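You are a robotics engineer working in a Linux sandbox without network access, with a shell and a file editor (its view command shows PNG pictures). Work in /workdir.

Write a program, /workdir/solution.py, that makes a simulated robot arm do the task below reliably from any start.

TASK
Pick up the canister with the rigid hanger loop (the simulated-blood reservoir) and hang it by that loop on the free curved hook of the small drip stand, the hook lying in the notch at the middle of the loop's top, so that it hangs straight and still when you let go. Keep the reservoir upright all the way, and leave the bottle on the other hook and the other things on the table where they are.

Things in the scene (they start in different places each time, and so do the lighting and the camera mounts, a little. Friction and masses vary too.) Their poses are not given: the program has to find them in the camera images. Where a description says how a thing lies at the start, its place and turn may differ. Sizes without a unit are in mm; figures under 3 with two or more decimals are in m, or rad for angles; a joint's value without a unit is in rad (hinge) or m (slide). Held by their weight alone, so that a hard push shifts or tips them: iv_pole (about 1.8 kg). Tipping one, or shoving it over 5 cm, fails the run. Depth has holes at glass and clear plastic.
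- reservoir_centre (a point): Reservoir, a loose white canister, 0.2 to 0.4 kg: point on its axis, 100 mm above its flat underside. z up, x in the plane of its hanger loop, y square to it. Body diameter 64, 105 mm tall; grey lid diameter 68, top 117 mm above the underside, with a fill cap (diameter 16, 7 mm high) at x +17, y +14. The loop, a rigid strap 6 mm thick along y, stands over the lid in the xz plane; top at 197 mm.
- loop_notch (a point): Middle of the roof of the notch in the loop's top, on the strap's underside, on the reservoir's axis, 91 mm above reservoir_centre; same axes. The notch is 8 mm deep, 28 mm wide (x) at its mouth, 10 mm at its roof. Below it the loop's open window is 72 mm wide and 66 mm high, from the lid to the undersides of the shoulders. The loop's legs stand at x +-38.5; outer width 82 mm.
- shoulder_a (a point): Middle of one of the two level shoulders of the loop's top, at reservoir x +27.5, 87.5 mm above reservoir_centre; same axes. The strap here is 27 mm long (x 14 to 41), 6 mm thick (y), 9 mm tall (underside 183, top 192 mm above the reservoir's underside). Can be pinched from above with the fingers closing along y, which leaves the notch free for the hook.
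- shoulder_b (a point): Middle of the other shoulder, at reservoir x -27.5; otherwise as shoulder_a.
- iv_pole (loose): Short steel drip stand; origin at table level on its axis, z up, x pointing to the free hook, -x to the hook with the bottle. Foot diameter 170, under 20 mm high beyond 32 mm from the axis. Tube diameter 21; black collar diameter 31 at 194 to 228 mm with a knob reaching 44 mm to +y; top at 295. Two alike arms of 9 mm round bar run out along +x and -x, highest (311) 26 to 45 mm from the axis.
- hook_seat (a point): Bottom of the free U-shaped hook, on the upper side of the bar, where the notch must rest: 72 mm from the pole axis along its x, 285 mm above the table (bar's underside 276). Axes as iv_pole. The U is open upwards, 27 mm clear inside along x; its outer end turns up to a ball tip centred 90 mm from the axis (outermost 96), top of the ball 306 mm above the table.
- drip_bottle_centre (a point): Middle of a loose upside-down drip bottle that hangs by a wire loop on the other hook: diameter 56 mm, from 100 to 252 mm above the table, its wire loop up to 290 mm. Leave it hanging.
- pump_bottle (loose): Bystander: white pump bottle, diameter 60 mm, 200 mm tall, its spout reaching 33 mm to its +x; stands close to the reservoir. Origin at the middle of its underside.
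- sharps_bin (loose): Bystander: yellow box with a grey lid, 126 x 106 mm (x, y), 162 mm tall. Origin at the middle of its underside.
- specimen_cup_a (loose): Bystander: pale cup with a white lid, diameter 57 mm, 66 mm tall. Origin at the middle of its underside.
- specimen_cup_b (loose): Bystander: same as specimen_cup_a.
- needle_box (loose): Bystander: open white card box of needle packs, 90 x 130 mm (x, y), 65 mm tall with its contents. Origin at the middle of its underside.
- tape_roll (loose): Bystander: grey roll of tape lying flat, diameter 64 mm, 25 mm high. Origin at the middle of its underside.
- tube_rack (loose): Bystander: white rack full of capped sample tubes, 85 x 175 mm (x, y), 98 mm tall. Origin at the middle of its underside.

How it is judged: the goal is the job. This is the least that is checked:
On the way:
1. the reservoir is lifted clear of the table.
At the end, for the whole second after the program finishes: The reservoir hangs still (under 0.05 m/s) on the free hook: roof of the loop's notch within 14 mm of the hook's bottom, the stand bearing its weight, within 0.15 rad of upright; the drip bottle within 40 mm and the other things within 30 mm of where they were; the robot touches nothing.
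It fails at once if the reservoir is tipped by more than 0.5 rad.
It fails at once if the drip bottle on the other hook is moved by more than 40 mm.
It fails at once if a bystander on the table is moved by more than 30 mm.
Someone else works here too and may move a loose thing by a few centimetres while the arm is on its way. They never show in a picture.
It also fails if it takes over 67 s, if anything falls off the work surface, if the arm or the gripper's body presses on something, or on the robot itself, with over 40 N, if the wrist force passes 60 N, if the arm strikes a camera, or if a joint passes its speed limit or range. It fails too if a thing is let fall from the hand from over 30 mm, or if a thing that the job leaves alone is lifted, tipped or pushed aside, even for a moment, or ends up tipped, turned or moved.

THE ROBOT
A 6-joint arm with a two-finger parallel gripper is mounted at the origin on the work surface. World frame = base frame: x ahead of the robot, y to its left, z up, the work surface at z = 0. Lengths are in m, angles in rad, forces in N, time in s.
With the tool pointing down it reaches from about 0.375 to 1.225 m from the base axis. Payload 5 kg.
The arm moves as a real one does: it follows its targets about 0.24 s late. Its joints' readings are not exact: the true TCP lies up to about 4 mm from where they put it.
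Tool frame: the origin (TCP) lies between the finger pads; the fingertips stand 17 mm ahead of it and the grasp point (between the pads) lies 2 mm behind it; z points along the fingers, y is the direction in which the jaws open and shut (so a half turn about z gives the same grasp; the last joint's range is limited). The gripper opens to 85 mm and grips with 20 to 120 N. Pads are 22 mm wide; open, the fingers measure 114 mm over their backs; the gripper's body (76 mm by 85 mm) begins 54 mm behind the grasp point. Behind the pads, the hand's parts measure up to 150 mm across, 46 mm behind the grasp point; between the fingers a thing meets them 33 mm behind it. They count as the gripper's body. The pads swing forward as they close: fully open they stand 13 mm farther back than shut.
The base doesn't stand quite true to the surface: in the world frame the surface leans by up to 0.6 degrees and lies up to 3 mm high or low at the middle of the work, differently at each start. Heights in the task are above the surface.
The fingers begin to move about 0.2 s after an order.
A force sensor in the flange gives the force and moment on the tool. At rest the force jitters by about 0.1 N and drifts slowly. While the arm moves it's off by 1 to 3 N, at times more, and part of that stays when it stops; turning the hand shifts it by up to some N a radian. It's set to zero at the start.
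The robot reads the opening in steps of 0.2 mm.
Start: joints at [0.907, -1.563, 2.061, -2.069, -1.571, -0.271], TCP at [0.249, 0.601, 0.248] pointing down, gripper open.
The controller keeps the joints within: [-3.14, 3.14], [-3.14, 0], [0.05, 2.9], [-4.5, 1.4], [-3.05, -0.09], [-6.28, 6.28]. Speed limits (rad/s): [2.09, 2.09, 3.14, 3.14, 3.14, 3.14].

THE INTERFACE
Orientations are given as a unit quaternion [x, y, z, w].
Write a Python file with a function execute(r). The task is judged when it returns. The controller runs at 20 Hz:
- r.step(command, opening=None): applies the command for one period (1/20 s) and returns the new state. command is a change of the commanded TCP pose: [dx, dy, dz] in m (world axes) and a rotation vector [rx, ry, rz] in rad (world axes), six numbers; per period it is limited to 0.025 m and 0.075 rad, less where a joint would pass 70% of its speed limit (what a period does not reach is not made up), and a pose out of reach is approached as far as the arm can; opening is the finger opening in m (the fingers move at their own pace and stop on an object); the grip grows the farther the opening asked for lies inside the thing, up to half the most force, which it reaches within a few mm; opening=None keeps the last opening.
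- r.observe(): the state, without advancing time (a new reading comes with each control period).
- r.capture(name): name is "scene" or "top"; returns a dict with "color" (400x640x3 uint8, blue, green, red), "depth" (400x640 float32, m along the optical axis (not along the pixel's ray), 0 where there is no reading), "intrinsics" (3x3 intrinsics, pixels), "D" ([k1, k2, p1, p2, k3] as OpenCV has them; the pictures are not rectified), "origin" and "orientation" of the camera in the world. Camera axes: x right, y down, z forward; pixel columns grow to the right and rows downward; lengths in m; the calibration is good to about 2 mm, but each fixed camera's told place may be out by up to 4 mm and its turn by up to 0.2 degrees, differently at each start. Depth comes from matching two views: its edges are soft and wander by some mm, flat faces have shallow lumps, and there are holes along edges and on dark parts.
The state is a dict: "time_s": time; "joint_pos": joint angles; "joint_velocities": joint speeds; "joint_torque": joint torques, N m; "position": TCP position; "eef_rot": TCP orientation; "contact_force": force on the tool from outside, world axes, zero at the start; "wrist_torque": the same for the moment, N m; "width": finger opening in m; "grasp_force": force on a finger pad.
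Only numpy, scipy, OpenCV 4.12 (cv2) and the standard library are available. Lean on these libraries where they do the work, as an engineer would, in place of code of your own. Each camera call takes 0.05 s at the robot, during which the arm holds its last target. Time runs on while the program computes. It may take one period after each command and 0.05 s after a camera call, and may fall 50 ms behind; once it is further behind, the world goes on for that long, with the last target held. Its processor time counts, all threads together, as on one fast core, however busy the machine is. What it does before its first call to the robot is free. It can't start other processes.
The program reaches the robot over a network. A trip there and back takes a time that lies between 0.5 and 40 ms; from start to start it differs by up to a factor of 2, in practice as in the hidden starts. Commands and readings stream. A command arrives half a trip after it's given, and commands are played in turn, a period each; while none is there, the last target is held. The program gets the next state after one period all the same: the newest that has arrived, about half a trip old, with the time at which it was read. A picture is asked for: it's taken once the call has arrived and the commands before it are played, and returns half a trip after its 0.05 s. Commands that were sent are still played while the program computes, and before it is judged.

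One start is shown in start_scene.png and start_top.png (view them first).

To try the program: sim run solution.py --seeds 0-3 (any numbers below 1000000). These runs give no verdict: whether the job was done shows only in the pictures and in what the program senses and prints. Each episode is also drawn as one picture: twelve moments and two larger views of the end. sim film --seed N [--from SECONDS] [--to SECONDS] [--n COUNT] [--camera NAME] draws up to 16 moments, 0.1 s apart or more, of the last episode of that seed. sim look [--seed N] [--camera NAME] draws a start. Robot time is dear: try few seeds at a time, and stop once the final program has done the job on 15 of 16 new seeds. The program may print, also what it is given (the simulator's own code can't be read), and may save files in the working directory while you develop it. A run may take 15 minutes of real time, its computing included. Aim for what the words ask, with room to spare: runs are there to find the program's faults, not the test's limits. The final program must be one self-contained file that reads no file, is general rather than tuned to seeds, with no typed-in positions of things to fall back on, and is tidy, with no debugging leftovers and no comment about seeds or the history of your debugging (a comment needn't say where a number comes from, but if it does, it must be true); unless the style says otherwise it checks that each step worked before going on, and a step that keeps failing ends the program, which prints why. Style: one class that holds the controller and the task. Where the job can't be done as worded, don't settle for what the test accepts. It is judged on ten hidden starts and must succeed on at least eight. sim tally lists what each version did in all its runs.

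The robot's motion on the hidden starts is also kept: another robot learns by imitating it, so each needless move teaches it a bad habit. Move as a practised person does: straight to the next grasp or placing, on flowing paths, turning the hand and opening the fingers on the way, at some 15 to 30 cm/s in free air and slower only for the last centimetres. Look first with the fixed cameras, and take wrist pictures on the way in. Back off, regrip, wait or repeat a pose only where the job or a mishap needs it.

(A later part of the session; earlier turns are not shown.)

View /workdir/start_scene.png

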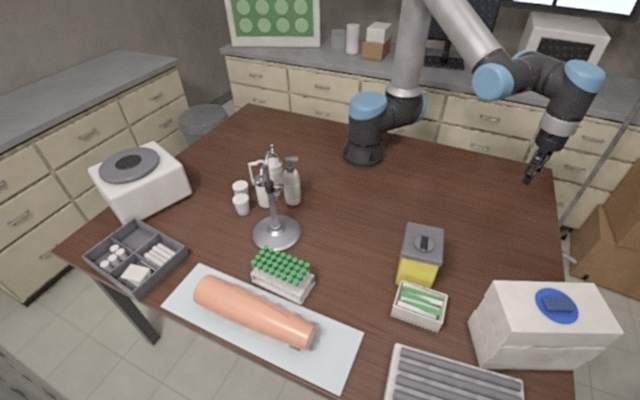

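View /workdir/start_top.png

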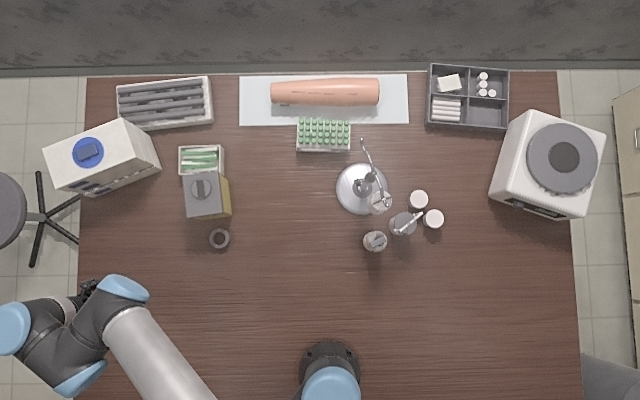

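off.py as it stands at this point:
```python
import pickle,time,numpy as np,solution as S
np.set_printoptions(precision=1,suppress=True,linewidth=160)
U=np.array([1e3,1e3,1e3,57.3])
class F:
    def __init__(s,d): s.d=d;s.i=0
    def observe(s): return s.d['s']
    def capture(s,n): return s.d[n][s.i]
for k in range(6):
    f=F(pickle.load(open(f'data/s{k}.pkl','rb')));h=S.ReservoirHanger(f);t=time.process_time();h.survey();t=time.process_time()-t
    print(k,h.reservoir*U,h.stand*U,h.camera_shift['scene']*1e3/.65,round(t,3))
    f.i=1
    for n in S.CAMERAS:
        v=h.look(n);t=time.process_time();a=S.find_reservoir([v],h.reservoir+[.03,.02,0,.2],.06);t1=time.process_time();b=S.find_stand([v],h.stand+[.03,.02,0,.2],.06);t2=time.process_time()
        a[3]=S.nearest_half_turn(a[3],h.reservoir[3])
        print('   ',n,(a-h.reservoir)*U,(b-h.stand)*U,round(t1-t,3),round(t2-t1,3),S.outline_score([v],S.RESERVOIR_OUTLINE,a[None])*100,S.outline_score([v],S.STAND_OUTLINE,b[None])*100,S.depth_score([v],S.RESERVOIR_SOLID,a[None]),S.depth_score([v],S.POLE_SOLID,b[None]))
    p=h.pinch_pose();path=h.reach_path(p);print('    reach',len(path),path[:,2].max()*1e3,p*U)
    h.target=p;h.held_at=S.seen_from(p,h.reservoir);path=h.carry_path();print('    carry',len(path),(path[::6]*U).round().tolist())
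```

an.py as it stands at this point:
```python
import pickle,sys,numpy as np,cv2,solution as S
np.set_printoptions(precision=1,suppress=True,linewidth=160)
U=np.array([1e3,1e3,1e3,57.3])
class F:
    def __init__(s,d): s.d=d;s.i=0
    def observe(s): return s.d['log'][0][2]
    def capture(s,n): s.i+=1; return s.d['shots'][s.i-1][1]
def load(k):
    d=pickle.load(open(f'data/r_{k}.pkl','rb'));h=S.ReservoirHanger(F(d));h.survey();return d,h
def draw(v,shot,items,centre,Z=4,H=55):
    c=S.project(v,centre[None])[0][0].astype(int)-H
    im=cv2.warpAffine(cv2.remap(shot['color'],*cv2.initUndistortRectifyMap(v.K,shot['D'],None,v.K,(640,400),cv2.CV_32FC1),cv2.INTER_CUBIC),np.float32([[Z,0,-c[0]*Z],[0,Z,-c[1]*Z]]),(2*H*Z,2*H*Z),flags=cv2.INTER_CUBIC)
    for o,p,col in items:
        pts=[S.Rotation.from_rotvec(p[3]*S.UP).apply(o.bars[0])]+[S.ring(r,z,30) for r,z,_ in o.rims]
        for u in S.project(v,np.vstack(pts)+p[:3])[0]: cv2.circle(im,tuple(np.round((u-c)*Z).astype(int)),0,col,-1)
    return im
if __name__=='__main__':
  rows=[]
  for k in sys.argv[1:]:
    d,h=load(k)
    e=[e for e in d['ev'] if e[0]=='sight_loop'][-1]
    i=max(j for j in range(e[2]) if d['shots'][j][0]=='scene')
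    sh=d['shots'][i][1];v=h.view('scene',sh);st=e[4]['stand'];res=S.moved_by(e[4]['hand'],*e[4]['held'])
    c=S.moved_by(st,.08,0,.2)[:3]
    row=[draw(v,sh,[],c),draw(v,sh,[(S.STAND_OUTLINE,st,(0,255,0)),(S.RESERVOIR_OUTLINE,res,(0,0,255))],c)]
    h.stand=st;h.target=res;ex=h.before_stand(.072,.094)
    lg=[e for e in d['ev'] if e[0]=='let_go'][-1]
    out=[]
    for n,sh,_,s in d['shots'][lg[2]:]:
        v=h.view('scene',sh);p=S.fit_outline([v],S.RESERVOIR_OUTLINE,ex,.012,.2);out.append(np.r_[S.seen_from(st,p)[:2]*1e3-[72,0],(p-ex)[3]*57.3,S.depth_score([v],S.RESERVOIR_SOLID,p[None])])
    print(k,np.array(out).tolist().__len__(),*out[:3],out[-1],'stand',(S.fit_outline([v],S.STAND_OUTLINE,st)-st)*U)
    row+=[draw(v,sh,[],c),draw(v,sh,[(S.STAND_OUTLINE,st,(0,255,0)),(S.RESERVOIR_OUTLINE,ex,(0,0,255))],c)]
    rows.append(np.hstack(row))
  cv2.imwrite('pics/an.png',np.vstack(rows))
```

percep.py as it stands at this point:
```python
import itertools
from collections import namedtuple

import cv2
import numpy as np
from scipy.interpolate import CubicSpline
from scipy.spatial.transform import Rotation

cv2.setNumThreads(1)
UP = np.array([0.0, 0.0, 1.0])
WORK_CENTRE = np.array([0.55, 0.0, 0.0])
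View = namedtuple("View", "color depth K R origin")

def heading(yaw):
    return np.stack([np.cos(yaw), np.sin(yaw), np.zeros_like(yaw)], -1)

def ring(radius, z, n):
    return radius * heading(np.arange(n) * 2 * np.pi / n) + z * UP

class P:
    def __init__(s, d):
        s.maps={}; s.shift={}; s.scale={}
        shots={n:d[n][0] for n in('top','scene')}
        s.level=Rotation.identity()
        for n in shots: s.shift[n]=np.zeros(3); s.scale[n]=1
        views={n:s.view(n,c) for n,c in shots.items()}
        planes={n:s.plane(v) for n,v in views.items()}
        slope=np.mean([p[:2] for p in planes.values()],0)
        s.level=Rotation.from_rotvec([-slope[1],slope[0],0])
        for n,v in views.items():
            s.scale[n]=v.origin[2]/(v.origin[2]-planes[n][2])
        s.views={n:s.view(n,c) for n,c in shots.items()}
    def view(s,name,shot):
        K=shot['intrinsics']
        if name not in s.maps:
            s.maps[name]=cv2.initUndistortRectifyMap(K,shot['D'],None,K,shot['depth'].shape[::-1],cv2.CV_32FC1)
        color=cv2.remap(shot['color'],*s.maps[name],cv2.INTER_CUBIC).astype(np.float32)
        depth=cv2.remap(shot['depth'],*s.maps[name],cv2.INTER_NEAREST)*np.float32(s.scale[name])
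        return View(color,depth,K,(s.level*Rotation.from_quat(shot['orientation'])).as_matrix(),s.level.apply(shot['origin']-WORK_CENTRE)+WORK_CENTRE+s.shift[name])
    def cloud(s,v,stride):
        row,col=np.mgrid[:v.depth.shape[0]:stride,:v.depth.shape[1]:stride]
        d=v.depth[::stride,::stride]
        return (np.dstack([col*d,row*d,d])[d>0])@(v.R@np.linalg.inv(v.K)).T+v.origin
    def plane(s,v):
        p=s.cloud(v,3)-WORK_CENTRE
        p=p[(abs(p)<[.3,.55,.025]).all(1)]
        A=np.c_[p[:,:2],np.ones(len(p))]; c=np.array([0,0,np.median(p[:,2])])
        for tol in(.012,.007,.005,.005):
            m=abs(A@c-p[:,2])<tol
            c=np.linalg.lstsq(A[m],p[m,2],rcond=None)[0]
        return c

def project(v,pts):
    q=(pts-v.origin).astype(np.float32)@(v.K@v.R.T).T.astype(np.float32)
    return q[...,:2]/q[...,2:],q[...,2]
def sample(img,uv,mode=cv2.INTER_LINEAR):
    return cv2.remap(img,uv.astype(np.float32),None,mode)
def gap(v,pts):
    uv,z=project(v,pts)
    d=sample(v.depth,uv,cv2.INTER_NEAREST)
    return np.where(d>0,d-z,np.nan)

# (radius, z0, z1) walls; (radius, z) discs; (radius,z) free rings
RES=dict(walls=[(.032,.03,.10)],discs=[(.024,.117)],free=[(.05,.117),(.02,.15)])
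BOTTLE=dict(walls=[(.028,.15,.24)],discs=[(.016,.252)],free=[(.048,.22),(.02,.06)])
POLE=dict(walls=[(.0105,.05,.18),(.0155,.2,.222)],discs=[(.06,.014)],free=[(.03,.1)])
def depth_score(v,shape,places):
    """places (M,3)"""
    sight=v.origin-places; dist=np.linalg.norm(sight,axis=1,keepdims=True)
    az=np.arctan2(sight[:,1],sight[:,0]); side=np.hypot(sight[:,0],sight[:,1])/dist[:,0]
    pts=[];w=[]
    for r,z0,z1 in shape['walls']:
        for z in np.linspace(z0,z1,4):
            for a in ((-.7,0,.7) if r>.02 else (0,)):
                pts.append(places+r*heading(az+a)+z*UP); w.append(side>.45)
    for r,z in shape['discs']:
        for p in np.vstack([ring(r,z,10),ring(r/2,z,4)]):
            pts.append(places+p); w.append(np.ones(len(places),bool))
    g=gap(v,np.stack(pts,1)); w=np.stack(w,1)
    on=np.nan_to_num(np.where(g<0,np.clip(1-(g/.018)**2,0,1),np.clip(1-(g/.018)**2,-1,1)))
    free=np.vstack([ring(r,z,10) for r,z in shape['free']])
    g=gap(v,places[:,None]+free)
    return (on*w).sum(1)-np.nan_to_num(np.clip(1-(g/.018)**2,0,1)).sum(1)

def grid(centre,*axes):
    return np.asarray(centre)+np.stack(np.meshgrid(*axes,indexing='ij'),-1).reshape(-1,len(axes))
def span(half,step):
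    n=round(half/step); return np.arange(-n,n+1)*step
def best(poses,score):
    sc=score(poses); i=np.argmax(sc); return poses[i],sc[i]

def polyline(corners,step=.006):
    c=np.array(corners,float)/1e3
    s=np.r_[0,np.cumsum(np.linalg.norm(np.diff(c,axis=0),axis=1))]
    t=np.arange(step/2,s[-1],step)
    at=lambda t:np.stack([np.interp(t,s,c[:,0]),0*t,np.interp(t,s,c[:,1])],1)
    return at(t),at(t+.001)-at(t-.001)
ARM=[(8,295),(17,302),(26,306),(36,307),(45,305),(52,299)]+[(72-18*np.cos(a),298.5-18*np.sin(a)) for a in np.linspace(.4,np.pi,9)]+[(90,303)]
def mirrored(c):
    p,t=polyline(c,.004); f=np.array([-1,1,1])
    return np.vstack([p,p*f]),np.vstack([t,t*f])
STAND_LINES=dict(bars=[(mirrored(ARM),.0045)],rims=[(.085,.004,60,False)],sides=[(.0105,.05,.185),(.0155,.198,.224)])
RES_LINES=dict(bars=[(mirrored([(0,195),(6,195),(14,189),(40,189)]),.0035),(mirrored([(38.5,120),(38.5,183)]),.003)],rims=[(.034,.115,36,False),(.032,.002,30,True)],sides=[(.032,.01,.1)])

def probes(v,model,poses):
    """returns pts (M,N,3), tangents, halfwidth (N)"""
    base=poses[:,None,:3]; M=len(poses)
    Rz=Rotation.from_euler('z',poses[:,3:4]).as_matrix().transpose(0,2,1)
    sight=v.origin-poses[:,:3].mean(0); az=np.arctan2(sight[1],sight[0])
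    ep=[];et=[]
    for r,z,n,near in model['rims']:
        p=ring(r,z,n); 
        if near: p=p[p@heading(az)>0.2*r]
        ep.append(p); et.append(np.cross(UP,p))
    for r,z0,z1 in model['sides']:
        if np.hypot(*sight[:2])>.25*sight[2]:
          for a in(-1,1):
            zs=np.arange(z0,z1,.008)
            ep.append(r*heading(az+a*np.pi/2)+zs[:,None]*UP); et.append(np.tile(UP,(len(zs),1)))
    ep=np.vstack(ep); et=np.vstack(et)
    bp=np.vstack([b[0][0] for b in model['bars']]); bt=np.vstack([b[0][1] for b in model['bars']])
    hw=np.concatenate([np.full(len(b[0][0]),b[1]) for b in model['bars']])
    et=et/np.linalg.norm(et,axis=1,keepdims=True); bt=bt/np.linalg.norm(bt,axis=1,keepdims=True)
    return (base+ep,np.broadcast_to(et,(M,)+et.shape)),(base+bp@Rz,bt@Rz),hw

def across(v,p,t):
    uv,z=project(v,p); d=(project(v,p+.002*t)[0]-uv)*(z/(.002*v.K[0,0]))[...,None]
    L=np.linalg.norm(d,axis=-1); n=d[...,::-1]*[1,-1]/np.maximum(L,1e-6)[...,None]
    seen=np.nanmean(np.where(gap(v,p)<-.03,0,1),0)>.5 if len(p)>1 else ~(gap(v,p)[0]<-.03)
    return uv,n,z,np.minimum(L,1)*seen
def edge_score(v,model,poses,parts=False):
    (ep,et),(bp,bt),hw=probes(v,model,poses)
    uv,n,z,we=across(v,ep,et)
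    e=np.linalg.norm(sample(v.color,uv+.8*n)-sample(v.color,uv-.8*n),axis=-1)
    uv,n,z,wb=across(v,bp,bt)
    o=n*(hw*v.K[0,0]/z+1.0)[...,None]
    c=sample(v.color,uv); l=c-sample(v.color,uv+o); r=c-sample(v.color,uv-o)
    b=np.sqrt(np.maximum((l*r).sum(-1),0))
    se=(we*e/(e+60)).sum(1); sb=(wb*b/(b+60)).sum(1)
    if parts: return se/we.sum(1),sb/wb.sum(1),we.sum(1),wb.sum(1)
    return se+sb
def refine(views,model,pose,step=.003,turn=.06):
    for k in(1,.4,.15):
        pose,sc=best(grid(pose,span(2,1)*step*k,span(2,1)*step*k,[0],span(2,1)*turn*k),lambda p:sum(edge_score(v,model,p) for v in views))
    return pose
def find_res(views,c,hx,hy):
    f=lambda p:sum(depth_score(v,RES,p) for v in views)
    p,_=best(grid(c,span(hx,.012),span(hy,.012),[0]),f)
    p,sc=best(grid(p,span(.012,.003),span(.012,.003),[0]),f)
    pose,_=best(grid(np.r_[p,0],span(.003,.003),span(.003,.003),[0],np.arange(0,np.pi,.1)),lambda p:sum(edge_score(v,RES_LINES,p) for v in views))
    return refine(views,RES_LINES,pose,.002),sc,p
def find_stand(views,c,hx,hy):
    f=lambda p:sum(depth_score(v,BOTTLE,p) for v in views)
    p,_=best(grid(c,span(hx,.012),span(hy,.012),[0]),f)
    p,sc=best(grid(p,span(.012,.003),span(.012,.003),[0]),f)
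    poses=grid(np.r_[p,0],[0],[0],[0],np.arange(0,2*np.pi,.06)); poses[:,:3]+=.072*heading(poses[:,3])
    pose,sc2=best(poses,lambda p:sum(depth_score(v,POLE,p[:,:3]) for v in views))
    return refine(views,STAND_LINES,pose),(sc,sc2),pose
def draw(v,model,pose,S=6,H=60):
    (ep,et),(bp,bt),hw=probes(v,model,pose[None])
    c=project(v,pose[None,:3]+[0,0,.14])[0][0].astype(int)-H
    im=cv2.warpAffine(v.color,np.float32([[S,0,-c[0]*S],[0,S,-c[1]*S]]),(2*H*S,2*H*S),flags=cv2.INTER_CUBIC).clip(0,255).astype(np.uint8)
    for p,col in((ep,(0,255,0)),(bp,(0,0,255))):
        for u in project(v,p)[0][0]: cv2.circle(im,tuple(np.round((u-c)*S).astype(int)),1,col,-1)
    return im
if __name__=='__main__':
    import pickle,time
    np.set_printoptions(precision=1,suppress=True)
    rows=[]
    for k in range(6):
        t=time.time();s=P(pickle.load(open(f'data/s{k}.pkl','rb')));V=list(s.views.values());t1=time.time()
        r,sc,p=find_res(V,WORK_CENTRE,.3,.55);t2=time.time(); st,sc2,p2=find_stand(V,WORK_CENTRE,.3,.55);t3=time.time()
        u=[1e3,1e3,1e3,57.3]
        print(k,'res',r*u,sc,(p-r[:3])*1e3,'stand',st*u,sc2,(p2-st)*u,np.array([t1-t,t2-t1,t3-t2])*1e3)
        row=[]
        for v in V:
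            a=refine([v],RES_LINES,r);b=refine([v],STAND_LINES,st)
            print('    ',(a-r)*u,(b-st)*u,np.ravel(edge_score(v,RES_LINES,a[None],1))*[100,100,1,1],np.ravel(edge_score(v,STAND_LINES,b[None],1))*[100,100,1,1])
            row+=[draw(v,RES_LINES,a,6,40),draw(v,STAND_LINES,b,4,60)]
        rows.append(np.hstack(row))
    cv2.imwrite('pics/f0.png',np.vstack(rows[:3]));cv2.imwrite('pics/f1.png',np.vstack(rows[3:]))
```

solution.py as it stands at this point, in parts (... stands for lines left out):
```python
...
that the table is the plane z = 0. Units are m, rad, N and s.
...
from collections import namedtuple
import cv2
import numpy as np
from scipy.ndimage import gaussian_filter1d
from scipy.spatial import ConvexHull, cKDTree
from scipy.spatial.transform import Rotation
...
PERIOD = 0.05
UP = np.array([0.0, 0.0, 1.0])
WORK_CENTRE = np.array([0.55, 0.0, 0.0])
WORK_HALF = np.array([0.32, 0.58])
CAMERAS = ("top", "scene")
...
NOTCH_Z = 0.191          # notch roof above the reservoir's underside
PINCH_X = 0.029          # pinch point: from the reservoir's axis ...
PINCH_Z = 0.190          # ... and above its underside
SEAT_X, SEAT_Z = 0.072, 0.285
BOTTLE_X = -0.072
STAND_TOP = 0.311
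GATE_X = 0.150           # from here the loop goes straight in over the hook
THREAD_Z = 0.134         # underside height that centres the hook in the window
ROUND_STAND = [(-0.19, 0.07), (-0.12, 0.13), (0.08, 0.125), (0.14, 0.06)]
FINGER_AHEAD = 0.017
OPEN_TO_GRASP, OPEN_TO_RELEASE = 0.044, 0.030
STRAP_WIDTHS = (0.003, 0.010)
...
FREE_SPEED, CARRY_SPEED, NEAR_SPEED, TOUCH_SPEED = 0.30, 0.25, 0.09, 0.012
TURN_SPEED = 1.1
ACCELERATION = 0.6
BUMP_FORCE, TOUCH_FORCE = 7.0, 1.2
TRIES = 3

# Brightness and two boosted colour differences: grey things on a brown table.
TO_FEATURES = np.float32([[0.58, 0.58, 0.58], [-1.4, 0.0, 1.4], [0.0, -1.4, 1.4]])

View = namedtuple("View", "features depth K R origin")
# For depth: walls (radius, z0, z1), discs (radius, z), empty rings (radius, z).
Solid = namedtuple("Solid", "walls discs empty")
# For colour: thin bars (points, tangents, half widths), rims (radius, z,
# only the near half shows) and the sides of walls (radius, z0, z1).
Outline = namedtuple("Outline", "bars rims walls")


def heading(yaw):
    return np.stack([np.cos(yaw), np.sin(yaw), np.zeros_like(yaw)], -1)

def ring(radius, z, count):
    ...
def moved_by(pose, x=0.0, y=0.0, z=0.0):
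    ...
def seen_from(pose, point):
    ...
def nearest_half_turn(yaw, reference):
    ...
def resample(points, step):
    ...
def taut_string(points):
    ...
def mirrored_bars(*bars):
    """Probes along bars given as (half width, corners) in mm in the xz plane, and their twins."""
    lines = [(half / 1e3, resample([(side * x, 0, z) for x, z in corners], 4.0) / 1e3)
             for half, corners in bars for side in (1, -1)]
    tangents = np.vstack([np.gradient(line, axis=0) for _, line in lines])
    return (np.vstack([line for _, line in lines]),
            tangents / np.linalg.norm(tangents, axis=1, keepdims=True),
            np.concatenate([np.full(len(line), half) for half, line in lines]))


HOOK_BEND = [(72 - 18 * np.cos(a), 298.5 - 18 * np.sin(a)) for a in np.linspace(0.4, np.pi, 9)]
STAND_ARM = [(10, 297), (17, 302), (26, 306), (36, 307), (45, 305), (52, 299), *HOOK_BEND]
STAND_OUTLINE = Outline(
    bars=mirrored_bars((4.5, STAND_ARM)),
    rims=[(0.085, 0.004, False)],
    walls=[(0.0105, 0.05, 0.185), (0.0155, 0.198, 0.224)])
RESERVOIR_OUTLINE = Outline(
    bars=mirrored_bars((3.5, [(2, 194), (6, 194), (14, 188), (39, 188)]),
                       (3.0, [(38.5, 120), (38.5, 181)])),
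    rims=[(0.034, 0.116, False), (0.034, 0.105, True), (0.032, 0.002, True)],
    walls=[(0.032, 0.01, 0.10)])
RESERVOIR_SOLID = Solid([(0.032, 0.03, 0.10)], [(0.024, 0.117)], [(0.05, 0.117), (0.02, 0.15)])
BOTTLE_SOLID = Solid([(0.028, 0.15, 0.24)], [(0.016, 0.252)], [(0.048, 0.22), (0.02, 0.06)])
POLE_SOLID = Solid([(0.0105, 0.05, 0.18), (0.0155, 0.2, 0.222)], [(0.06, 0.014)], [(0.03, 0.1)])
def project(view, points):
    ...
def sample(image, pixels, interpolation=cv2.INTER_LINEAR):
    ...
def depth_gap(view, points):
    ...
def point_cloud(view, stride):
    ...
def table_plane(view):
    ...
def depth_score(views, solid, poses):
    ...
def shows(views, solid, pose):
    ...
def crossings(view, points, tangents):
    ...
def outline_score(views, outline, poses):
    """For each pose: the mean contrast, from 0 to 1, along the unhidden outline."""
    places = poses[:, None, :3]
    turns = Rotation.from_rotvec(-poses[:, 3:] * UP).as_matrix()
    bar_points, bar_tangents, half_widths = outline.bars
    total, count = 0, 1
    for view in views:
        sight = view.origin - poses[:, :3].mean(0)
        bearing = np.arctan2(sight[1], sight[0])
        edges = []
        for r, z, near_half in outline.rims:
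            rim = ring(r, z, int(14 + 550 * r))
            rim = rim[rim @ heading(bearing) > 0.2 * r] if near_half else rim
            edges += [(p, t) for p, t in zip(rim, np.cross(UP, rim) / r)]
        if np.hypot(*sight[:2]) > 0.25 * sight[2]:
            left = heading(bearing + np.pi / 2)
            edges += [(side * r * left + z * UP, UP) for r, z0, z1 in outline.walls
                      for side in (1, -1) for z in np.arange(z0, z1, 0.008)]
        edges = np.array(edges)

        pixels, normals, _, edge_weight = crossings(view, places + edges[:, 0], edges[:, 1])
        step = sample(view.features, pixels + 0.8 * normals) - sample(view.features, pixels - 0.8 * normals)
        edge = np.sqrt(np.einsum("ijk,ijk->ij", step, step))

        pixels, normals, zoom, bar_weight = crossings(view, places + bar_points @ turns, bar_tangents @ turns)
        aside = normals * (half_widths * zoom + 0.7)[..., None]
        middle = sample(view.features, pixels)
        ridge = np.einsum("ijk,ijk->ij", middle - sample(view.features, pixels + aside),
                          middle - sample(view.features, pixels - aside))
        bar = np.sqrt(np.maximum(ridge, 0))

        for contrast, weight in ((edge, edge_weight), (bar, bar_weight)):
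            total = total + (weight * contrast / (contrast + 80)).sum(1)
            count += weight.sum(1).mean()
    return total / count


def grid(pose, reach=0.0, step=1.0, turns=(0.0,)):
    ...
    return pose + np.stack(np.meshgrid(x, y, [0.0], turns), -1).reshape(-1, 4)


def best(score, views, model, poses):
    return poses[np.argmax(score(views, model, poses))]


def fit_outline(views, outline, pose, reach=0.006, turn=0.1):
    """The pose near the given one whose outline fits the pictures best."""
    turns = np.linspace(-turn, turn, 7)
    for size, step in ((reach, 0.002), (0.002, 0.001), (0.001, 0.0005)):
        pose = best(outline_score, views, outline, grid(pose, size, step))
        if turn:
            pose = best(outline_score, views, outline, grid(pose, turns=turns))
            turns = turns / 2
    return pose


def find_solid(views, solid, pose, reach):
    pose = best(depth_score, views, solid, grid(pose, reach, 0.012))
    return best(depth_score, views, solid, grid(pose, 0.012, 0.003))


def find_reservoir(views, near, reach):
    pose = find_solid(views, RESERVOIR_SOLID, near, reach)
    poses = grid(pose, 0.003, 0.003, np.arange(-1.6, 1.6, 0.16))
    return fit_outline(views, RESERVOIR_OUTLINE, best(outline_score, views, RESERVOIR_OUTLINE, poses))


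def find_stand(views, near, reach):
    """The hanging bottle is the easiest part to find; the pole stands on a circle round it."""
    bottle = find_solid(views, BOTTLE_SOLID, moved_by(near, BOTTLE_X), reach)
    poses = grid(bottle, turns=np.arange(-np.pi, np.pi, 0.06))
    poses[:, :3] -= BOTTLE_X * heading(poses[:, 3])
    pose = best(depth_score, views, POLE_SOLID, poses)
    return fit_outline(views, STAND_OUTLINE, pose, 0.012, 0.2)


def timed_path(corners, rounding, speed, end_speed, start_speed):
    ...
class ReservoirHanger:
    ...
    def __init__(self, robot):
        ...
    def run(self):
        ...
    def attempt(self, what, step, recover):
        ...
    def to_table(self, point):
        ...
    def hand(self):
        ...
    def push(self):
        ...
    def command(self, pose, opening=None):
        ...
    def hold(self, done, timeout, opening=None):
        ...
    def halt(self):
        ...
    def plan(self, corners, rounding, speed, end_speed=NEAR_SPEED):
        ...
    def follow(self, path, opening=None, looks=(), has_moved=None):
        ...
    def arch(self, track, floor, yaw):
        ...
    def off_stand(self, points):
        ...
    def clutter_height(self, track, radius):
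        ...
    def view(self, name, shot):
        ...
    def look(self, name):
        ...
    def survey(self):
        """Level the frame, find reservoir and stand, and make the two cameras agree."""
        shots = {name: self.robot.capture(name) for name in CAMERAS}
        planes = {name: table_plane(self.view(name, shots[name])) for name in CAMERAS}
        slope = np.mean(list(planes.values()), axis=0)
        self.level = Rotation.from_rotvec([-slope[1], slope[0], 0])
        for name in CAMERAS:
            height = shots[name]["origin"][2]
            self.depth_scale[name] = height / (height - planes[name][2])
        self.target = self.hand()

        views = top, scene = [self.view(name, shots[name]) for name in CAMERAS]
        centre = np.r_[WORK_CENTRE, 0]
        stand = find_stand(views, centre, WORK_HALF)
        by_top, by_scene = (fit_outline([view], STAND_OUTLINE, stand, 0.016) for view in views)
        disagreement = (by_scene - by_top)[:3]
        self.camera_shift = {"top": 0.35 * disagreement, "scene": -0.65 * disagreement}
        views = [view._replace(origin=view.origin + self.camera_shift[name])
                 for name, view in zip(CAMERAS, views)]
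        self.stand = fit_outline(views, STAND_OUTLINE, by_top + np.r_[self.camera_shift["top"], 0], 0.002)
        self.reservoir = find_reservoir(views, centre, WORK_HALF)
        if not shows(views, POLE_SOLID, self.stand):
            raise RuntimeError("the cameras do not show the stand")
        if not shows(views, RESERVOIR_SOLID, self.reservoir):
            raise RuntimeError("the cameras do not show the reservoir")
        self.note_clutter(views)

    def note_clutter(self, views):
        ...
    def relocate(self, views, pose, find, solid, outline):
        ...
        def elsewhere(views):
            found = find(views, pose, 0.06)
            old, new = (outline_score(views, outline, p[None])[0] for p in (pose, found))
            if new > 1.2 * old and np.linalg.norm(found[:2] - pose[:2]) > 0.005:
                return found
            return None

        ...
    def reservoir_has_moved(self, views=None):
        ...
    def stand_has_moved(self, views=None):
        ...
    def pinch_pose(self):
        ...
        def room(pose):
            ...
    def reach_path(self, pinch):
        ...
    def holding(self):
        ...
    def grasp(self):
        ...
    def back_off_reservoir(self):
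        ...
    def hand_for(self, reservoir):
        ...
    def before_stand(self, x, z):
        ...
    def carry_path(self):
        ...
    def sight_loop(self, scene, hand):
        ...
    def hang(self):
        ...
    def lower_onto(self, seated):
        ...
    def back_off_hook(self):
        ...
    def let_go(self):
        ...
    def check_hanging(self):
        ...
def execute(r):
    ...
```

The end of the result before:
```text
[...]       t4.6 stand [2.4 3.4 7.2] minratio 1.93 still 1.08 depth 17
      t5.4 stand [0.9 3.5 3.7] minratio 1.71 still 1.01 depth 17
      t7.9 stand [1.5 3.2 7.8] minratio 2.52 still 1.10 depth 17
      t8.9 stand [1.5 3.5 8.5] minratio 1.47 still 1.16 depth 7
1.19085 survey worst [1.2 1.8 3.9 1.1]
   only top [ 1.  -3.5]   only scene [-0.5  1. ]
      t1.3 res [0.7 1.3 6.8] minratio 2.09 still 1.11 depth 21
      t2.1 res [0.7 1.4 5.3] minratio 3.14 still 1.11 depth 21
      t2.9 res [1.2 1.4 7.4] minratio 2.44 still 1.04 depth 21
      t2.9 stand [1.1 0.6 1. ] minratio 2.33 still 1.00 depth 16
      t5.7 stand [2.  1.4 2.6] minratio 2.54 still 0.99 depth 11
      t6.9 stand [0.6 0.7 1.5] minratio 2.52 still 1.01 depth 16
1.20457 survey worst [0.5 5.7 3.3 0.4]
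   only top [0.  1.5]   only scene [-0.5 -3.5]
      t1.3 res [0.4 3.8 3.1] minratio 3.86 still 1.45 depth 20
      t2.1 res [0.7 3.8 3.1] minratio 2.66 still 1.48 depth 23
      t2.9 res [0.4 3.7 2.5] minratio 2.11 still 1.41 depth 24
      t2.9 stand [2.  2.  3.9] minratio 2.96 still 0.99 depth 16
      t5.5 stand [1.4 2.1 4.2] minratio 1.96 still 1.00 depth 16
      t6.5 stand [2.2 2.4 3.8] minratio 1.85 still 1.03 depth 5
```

```bash
cd /workdir; python3 - <<'E'
s=open('solution.py').read()
def rep(a,b):
    global s
    assert s.count(a)==1,a
    s=s.replace(a,b)
rep('''# For colour: thin bars (points, tangents, half widths), rims (radius, z,
# only the near half shows) and the sides of walls (radius, z0, z1).''','''# For colour: thin bars (points, tangents, half widths), rims (x, radius, z,
# only the near half shows) and the sides of round walls (x, radius, z0, z1).''')
rep('''    rims=[(0.085, 0.004, False)],
    walls=[(0.0105, 0.05, 0.185), (0.0155, 0.198, 0.224)])''','''    rims=[(0, 0.085, 0.004, False), (BOTTLE_X, 0.027, 0.251, False)],
    walls=[(0, 0.0105, 0.05, 0.185), (0, 0.0155, 0.198, 0.224), (BOTTLE_X, 0.028, 0.15, 0.245)])''')
rep('''    rims=[(0.034, 0.116, False), (0.034, 0.105, True), (0.032, 0.002, True)],
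    walls=[(0.032, 0.01, 0.10)])''','''    rims=[(0, 0.034, 0.116, False), (0, 0.034, 0.105, True), (0, 0.032, 0.002, True)],
    walls=[(0, 0.032, 0.01, 0.10)])''')
rep("for r, z, near_half in outline.rims","for x, r, z, near_half in outline.rims")
rep("edges += [(p, t) for p, t in zip(rim, np.cross(UP, rim) / r)]","edges += [((x, 0, 0), p, t) for p, t in zip(rim, np.cross(UP, rim) / r)]")
rep("edges += [(side * r * left + z * UP, UP) for r, z0, z1 in outline.walls","edges += [((x, 0, 0), side * r * left + z * UP, UP) for x, r, z0, z1 in outline.walls")
rep("        edges = np.array(edges)\n","        axes, offsets, tangents = np.array(edges).transpose(1, 0, 2)\n")
rep("crossings(view, places + edges[:, 0], edges[:, 1])","crossings(view, places + axes @ turns + offsets, tangents)")
rep("pose[:2]) > 0.005:","pose[:2]) > 0.009:")
open('solution.py','w').write(s)
a=open('an.py').read().replace("[S.ring(r,z,30) for r,z,_ in o.rims]","[S.ring(r,z,30)+x*S.heading(p[3]) for x,r,z,_ in o.rims]").replace("),0,col,-1)","),1,col,-1)")
open('an.py','w').write(a)
E
OPENBLAS_NUM_THREADS=1 python3 st.py | grep -v " res "
cat > sv.py <<'E'
from an import *
rows=[]
for k in sys.argv[1:]:
    d,h=load(k);row=[]
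    for n,sh,_,_ in d['shots'][:2]:
        v=h.view(n,sh)
        row+=[draw(v,sh,[(S.STAND_OUTLINE,h.stand,(0,255,0))],h.stand[:3]+[0,0,.16],4,55),draw(v,sh,[(S.RESERVOIR_OUTLINE,h.reservoir,(0,0,255))],h.reservoir[:3]+[0,0,.1],5,44)]
    rows.append(np.hstack(row)); print(k,h.stand*U,d['ev'][0][4]['stand']*U)
cv2.imwrite('pics/sv.png',np.vstack(rows))
E
python3 sv.py 1.20457 1.18802 1.17683
```

View /workdir/pics/sv.png

```text
1.16048 survey worst [2.2 2.6 1.  2. ]
   only top [ 2.  -1.5]   only scene [-0.  -0.5]
      t2.8 stand [0.5 0.2 1.4] minratio 2.18 still 1.01 depth 15
      t5.4 stand [14.9 12.4 16.4] minratio 1.53 still 1.01 depth 8
      t6.4 stand [0.3 0.2 1.2] minratio 3.13 still 1.01 depth 14
1.16972 survey worst [1.4 0.4 2.9 0.7]
   only top [0.5 0. ]   only scene [-1.  0.]
      t4.6 stand [0.7 0.3 0.7] minratio 2.39 still 1.00 depth 16
      t5.5 stand [0.6 0.4 0.8] minratio 2.88 still 1.00 depth 17
      t6.9 stand [0.5 0.3 0.9] minratio 3.53 still 1.00 depth 17
      t7.9 stand [0.7 0.5 0.9] minratio 2.76 still 1.00 depth 17
1.17510 survey worst [1.6 1.4 0.5 0.6]
   only top [-0.5  0. ]   only scene [ 0.  -0.5]
      t4.7 stand [0.6 0.4 0.6] minratio 2.43 still 1.00 depth 18
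      t6.7 stand [1.3 0.4 0.6] minratio 2.84 still 1.01 depth 18
      t7.6 stand [2.4 2.3 2.9] minratio 2.21 still 1.01 depth 6
1.17683 survey worst [0.7 0.4 1.  0. ]
   only top [ 0.5 -0.5]   only scene [0. 0.]
      t4.5 stand [1.7 0.2 0.9] minratio 2.32 still 1.00 depth 19
      t6.1 stand [0.9 0.7 2. ] minratio 2.65 still 1.03 depth 19
      t7.0 stand [0.7 1.4 2. ] minratio 2.35 still 0.96 depth 16
1.17828 survey worst [0.3 1.6 0.5 0.3]
   only top [0.5 1.5]   only scene [ 0.5 -0.5]
      t2.8 stand [0.7 0.6 0.8] minratio 3.04 still 1.00 depth 19
      t4.7 stand [0.6 0.6 1.2] minratio 3.86 still 1.01 depth 19
      t6.0 stand [0.5 0.8 1.4] minratio 2.62 still 1.01 depth 19
1.17964 survey worst [0.5 2.  1.  0.1]
   only top [-0.5 -0.5]   only scene [-1.5  0. ]
      t2.4 stand [0.4 0.3 0.6] minratio 2.40 still 1.00 depth 18
      t4.2 stand [0.2 0.5 0.5] minratio 1.98 still 1.00 depth 18
      t5.1 stand [0.7 0.4 0.4] minratio 2.10 still 1.00 depth 17
1.18802 survey worst [0.5 1.6 1.8 0.5]
   only top [-1.5  0.5]   only scene [-2.5  3. ]
      t4.6 stand [1.7 2.6 3.9] minratio 1.99 still 1.02 depth 17
      t5.4 stand [1.6 4.  3.6] minratio 1.64 still 0.96 depth 17
      t7.9 stand [1.8 2.7 3.8] minratio 2.24 still 1.04 depth 18
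      t8.9 stand [1.8 3.  3.1] minratio 1.33 still 0.95 depth 6
1.19085 survey worst [0.6 2.2 1.9 0.3]
   only top [ 1. -4.]   only scene [0. 1.]
      t2.9 stand [4.9 3.2 2.4] minratio 2.43 still 1.01 depth 16
      t5.7 stand [9.9 9.6 7.9] minratio 2.24 still 0.76 depth 11
      t6.9 stand [1.1 0.9 1.5] minratio 2.63 still 1.01 depth 16
1.20457 survey worst [0.5 6.7 3.8 0.2]
   only top [0. 1.]   only scene [-0.5 -4.5]
      t2.9 stand [2.1 2.6 4.3] minratio 2.39 still 0.99 depth 16
      t5.5 stand [1.8 2.6 4.2] minratio 2.08 still 1.00 depth 16
      t6.5 stand [1.5 2.5 5.1] minratio 2.02 still 1.00 depth 5
1.20457 [591.  -84.2   0.   30.1] [591.3 -83.9   0.   30.6]
1.18802 [418.2 134.6   0.   17.5] [417.2 134.8   0.   17.5]
1.17683 [459.4  51.5   0.  -15. ] [458.9  51.4   0.  -15. ]
```

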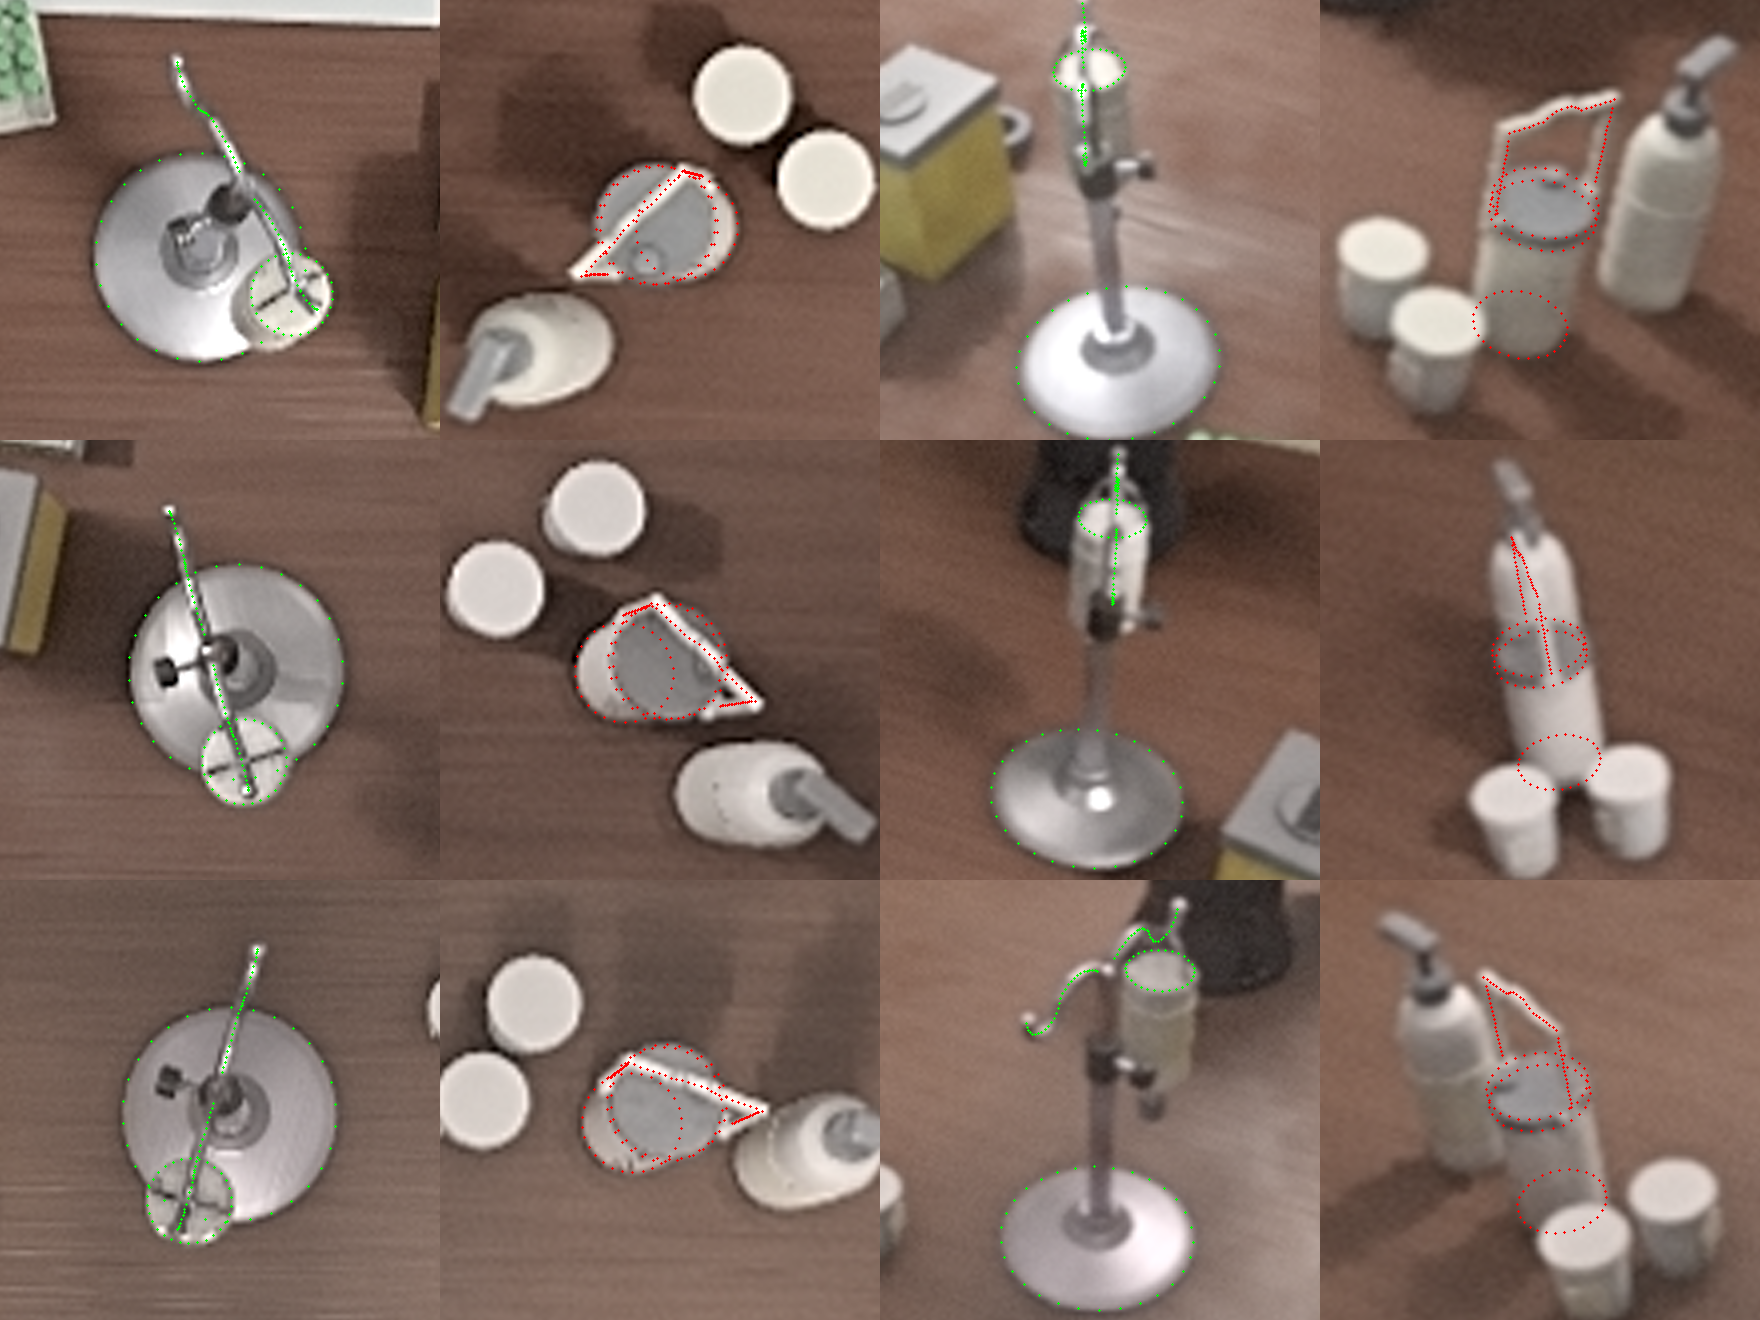

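```bash
cd /workdir; python3 - <<'E'
s=open('solution.py').read()
def rep(a,b):
    global s
    assert s.count(a)==1,a
    s=s.replace(a,b)
a=s.index('    turns = np.linspace(-turn, turn, 7)');b=s.index('def find_solid')
s=s[:a]+'''    for size, step, share, count in ((reach, 0.003 if turn else 0.002, 1, 7), (0.002, 0.001, 0.3, 5),
                                     (0.0005, 0.0005, 0.1, 5)):
        turns = np.linspace(-turn, turn, count) * share if turn else [0.0]
        pose = best(outline_score, views, outline, grid(pose, size, step, turns))
    return pose


'''+s[b:]
rep("reach=0.006, turn=0.1)","reach, turn=0.0)")
rep("RESERVOIR_OUTLINE, poses))\n","RESERVOIR_OUTLINE, poses),\n                       0.006, 0.12)\n")
rep("pose, 0.012, 0.2)","pose, 0.009, 0.18)")
rep('''        by_top, by_scene = (fit_outline([view], STAND_OUTLINE, stand, 0.016) for view in views)
''','''        by_top = fit_outline([top], STAND_OUTLINE, stand, 0.021, 0.15)
        by_scene = fit_outline([scene], STAND_OUTLINE, by_top, 0.026)
''')
rep("self.stand = fit_outline(views, STAND_OUTLINE, by_top + np.r_[self.camera_shift[\"top\"], 0], 0.002)","self.stand = by_top + np.r_[self.camera_shift[\"top\"], 0]")
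s=s.replace("0.004, 0)","0.004)").replace("0.012, 0)","0.012)")
open('solution.py','w').write(s)
a=open('an.py').read().replace("S.STAND_OUTLINE,st)-st","S.STAND_OUTLINE,st,.003,.1)-st")
open('an.py','w').write(a)
E
OPENBLAS_NUM_THREADS=1 python3 st.py;OPENBLAS_NUM_THREADS=1 python3 off.py | grep -v -e carry -e reach
```

```text
1.16048 survey worst [1.6 2.3 1.  1.8]
   only top [ 1.5 -1. ]   only scene [-0.  0.]
      t1.3 res [0.2 0.4 0.6] minratio 4.39 still 1.00 depth 24
      t2.1 res [0.3 0.4 0.5] minratio 1.78 still 1.00 depth 24
      t2.8 res [0.4 0.4 0.3] minratio 2.22 still 1.00 depth 22
      t2.8 stand [0.6 0.4 0.8] minratio 2.14 still 1.01 depth 15
      t5.4 stand [7.3 3.3 7. ] minratio 2.21 still 1.01 depth 8
      t6.4 stand [1.  0.2 0.8] minratio 3.13 still 1.01 depth 14
1.16972 survey worst [0.8 0.4 0.3 0.5]
   only top [0.5 0. ]   only scene [-0.5  0.5]
      t3.0 res [0.6 0.5 0.5] minratio 2.49 still 1.01 depth 21
      t3.7 res [0.9 0.6 0.2] minratio 2.54 still 1.01 depth 20
      t4.6 res [0.6 1.  4.2] minratio 1.61 still 1.03 depth 20
      t4.6 stand [0.7 0.4 0.8] minratio 2.40 still 1.00 depth 16
      t5.5 stand [0.4 0.4 0.7] minratio 2.89 still 1.00 depth 17
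      t6.9 stand [0.5 0.3 0.9] minratio 3.51 still 1.00 depth 17
      t7.9 stand [0.4 0.5 0.9] minratio 2.77 still 1.00 depth 17
1.17510 survey worst [0.4 1.4 0.2 0.4]
   only top [-1.   0.5]   only scene [1. 0.]
      t3.2 res [1.3 0.6 1.4] minratio 2.53 still 1.02 depth 21
      t4.0 res [1.  0.2 0.6] minratio 2.94 still 1.01 depth 21
      t4.7 res [1.3 0.5 1.8] minratio 3.21 still 1.03 depth 23
      t4.7 stand [0.4 0.2 0.9] minratio 2.51 still 1.00 depth 18
      t6.7 stand [0.7 0.3 0.5] minratio 2.72 still 1.01 depth 18
      t7.6 stand [2.5 0.3 1.5] minratio 2.25 still 1.02 depth 6
1.17683 survey worst [0.2 0.7 0.3 0.2]
   only top [-0.5  1. ]   only scene [0.  0.5]
      t3.0 res [0.3 1.2 1.2] minratio 2.78 still 1.02 depth 18
      t3.7 res [0.3 0.8 1.2] minratio 2.59 still 1.01 depth 17
      t4.5 res [1.9 3.2 6.5] minratio 1.68 still 1.11 depth 17
      t4.5 stand [0.6 0.2 0.4] minratio 2.32 still 1.00 depth 18
      t6.1 stand [0.4 0.5 1.6] minratio 2.64 still 1.02 depth 19
      t7.0 stand [0.5 0.4 1.5] minratio 2.31 still 1.02 depth 15
1.17828 survey worst [0.2 1.1 1.  0.3]
   only top [1.  1.5]   only scene [0.5 0. ]
      t1.1 res [ 2.9  1.7 27.4] minratio 2.87 still 1.03 depth 22
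      t1.9 res [0.6 0.9 2.6] minratio 3.41 still 1.04 depth 24
      t2.8 res [1.1 1.  0.9] minratio 2.53 still 1.06 depth 24
      t2.8 stand [0.4 0.4 0.9] minratio 3.05 still 1.00 depth 19
      t4.7 stand [0.4 0.6 1. ] minratio 3.86 still 1.01 depth 19
      t6.0 stand [0.3 0.8 1. ] minratio 2.63 still 1.01 depth 19
1.17964 survey worst [0.5 2.  0.7 0.3]
   only top [0. 0.]   only scene [-1.5  0. ]
      t0.8 res [1.7 0.3 0.3] minratio 3.12 still 1.01 depth 21
      t1.7 res [1.2 0.3 1.3] minratio 2.76 still 1.01 depth 23
      t2.4 res [2.6 0.7 2.3] minratio 3.23 still 1.03 depth 23
      t2.4 stand [0.3 0.2 0.6] minratio 2.44 still 1.01 depth 18
      t4.2 stand [0.3 0.4 0.7] minratio 1.98 still 1.01 depth 18
      t5.1 stand [0.4 0.4 0.7] minratio 2.11 still 1.01 depth 17
1.18802 survey worst [0.9 1.1 1.8 0.2]
   only top [-1.  1.]   only scene [-2.5  3. ]
      t3.0 res [0.5 4.9 4.3] minratio 1.90 still 1.30 depth 20
      t3.7 res [0.3 4.5 3. ] minratio 2.77 still 1.16 depth 20
      t4.6 res [ 0.7  4.5 16.6] minratio 1.77 still 1.25 depth 19
      t4.6 stand [1.1 2.9 3.8] minratio 1.99 still 1.02 depth 17
      t5.4 stand [1.2 2.7 3.8] minratio 1.70 still 1.01 depth 17
      t7.9 stand [0.6 2.7 3.7] minratio 2.38 still 1.04 depth 18
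      t8.9 stand [0.3 2.9 3.2] minratio 1.44 still 1.06 depth 6
1.19085 survey worst [0.5 2.3 3.1 0.3]
   only top [ 1. -4.]   only scene [0. 1.]
      t1.3 res [2.2 0.8 6.8] minratio 2.16 still 1.07 depth 21
      t2.1 res [0.2 0.9 5.2] minratio 3.19 still 1.07 depth 20
      t2.9 res [0.7 0.9 8. ] minratio 2.44 still 1.04 depth 21
      t2.9 stand [0.9 0.4 1.7] minratio 2.62 still 1.01 depth 16
      t5.7 stand [4.4 3.1 2.3] minratio 2.58 still 1.02 depth 11
      t6.9 stand [3.9 2.6 1.5] minratio 2.64 still 1.01 depth 16
1.20457 survey worst [2.6 5.7 4.9 0.2]
   only top [-1.   2.5]   only scene [-2.  -3.5]
      t1.3 res [1.7 3.4 4.9] minratio 3.83 still 1.42 depth 21
      t2.1 res [1.3 3.6 4.9] minratio 2.61 still 1.45 depth 24
      t2.9 res [2.6 3.7 4.4] minratio 2.10 still 1.33 depth 24
      t2.9 stand [0.3 0.2 0.2] minratio 2.56 still 1.00 depth 16
      t5.5 stand [0.5 0.3 0.4] minratio 2.09 still 1.00 depth 16
      t6.5 stand [1.3 2.8 4.9] minratio 2.15 still 1.06 depth 5
0 [ 427.5 -263.5    0.   -94.7] [471.6 -27.8   0.  -44.5] [15.5  7.  -0. ] 0.35
    top [ 0.5 -0.5  0.   1. ] [-1.4  0.8  0.  -0.1] 0.018 0.019 [56.4] [51.] [7.8] [6.6]
    scene [-1.   0.5  0.  -0.3] [-0.6  0.2  0.  -1.1] 0.02 0.025 [42.3] [42.6] [18.2] [16.9]
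1 [529.5 365.5   0.   70. ] [596.6  85.7   0.   88.8] [-4.5  5.  -0. ] 0.265
    top [ 0.5  1.5  0.  -0.3] [-8.   0.3  0.   6.8] 0.012 0.012 [48.4] [31.7] [9.8] [9.7]
    scene [0.5 0.  0.  1.9] [-0.1  0.6  0.   0.9] 0.012 0.016 [28.4] [43.9] [24.6] [19.1]
2 [ 443.5 -263.     0.    45.4] [418.  134.6   0.   17.4] [ 4. -2. -0.] 0.256
    top [ 0.5 -1.   0.   1.8] [  4.8 -19.9   0.  -16.8] 0.017 0.014 [55.] [24.7] [7.7] [8.1]
    scene [-1.   3.   0.  -2.1] [ 0.8 -2.7  0.  -2.7] 0.014 0.019 [31.6] [37.8] [17.5] [17.2]
3 [394.  373.    0.  -64.2] [440.3  36.6   0.   60.1] [-1.  -2.5 -0. ] 0.263
    top [-0.5  2.   0.   2.1] [-7.3  4.4  0.   7.1] 0.014 0.014 [47.3] [33.6] [8.4] [8.8]
    scene [-1.5  0.   0.  -0. ] [-0.1  0.3  0.  -0.1] 0.013 0.017 [48.9] [38.7] [22.6] [18.1]
4 [521.  271.    0.  -92.6] [520.6 -37.6   0.  -49.8] [ 5.5  3.5 -0. ] 0.327
    top [ 1.  -3.5  0.  -3.7] [-4.   5.1  0.   0.1] 0.017 0.018 [45.] [40.9] [8.2] [5.9]
    scene [0.  1.5 0.  5.5] [ 0.  -0.1  0.  -1.5] 0.02 0.025 [26.6] [38.3] [20.] [16.2]
5 [ 594.  -230.     0.   -13.8] [464.1 141.6   0.    1.2] [ 1.  2. -0.] 0.233
    top [-0.5  0.5  0.   0.3] [-34.6 -61.6   0.  -58.5] 0.013 0.012 [56.9] [21.4] [9.4] [7.9]
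    scene [ 1.5  0.5  0.  -0. ] [-0.3  0.1  0.  -0.6] 0.013 0.018 [48.8] [40.6] [22.4] [17.7]
```

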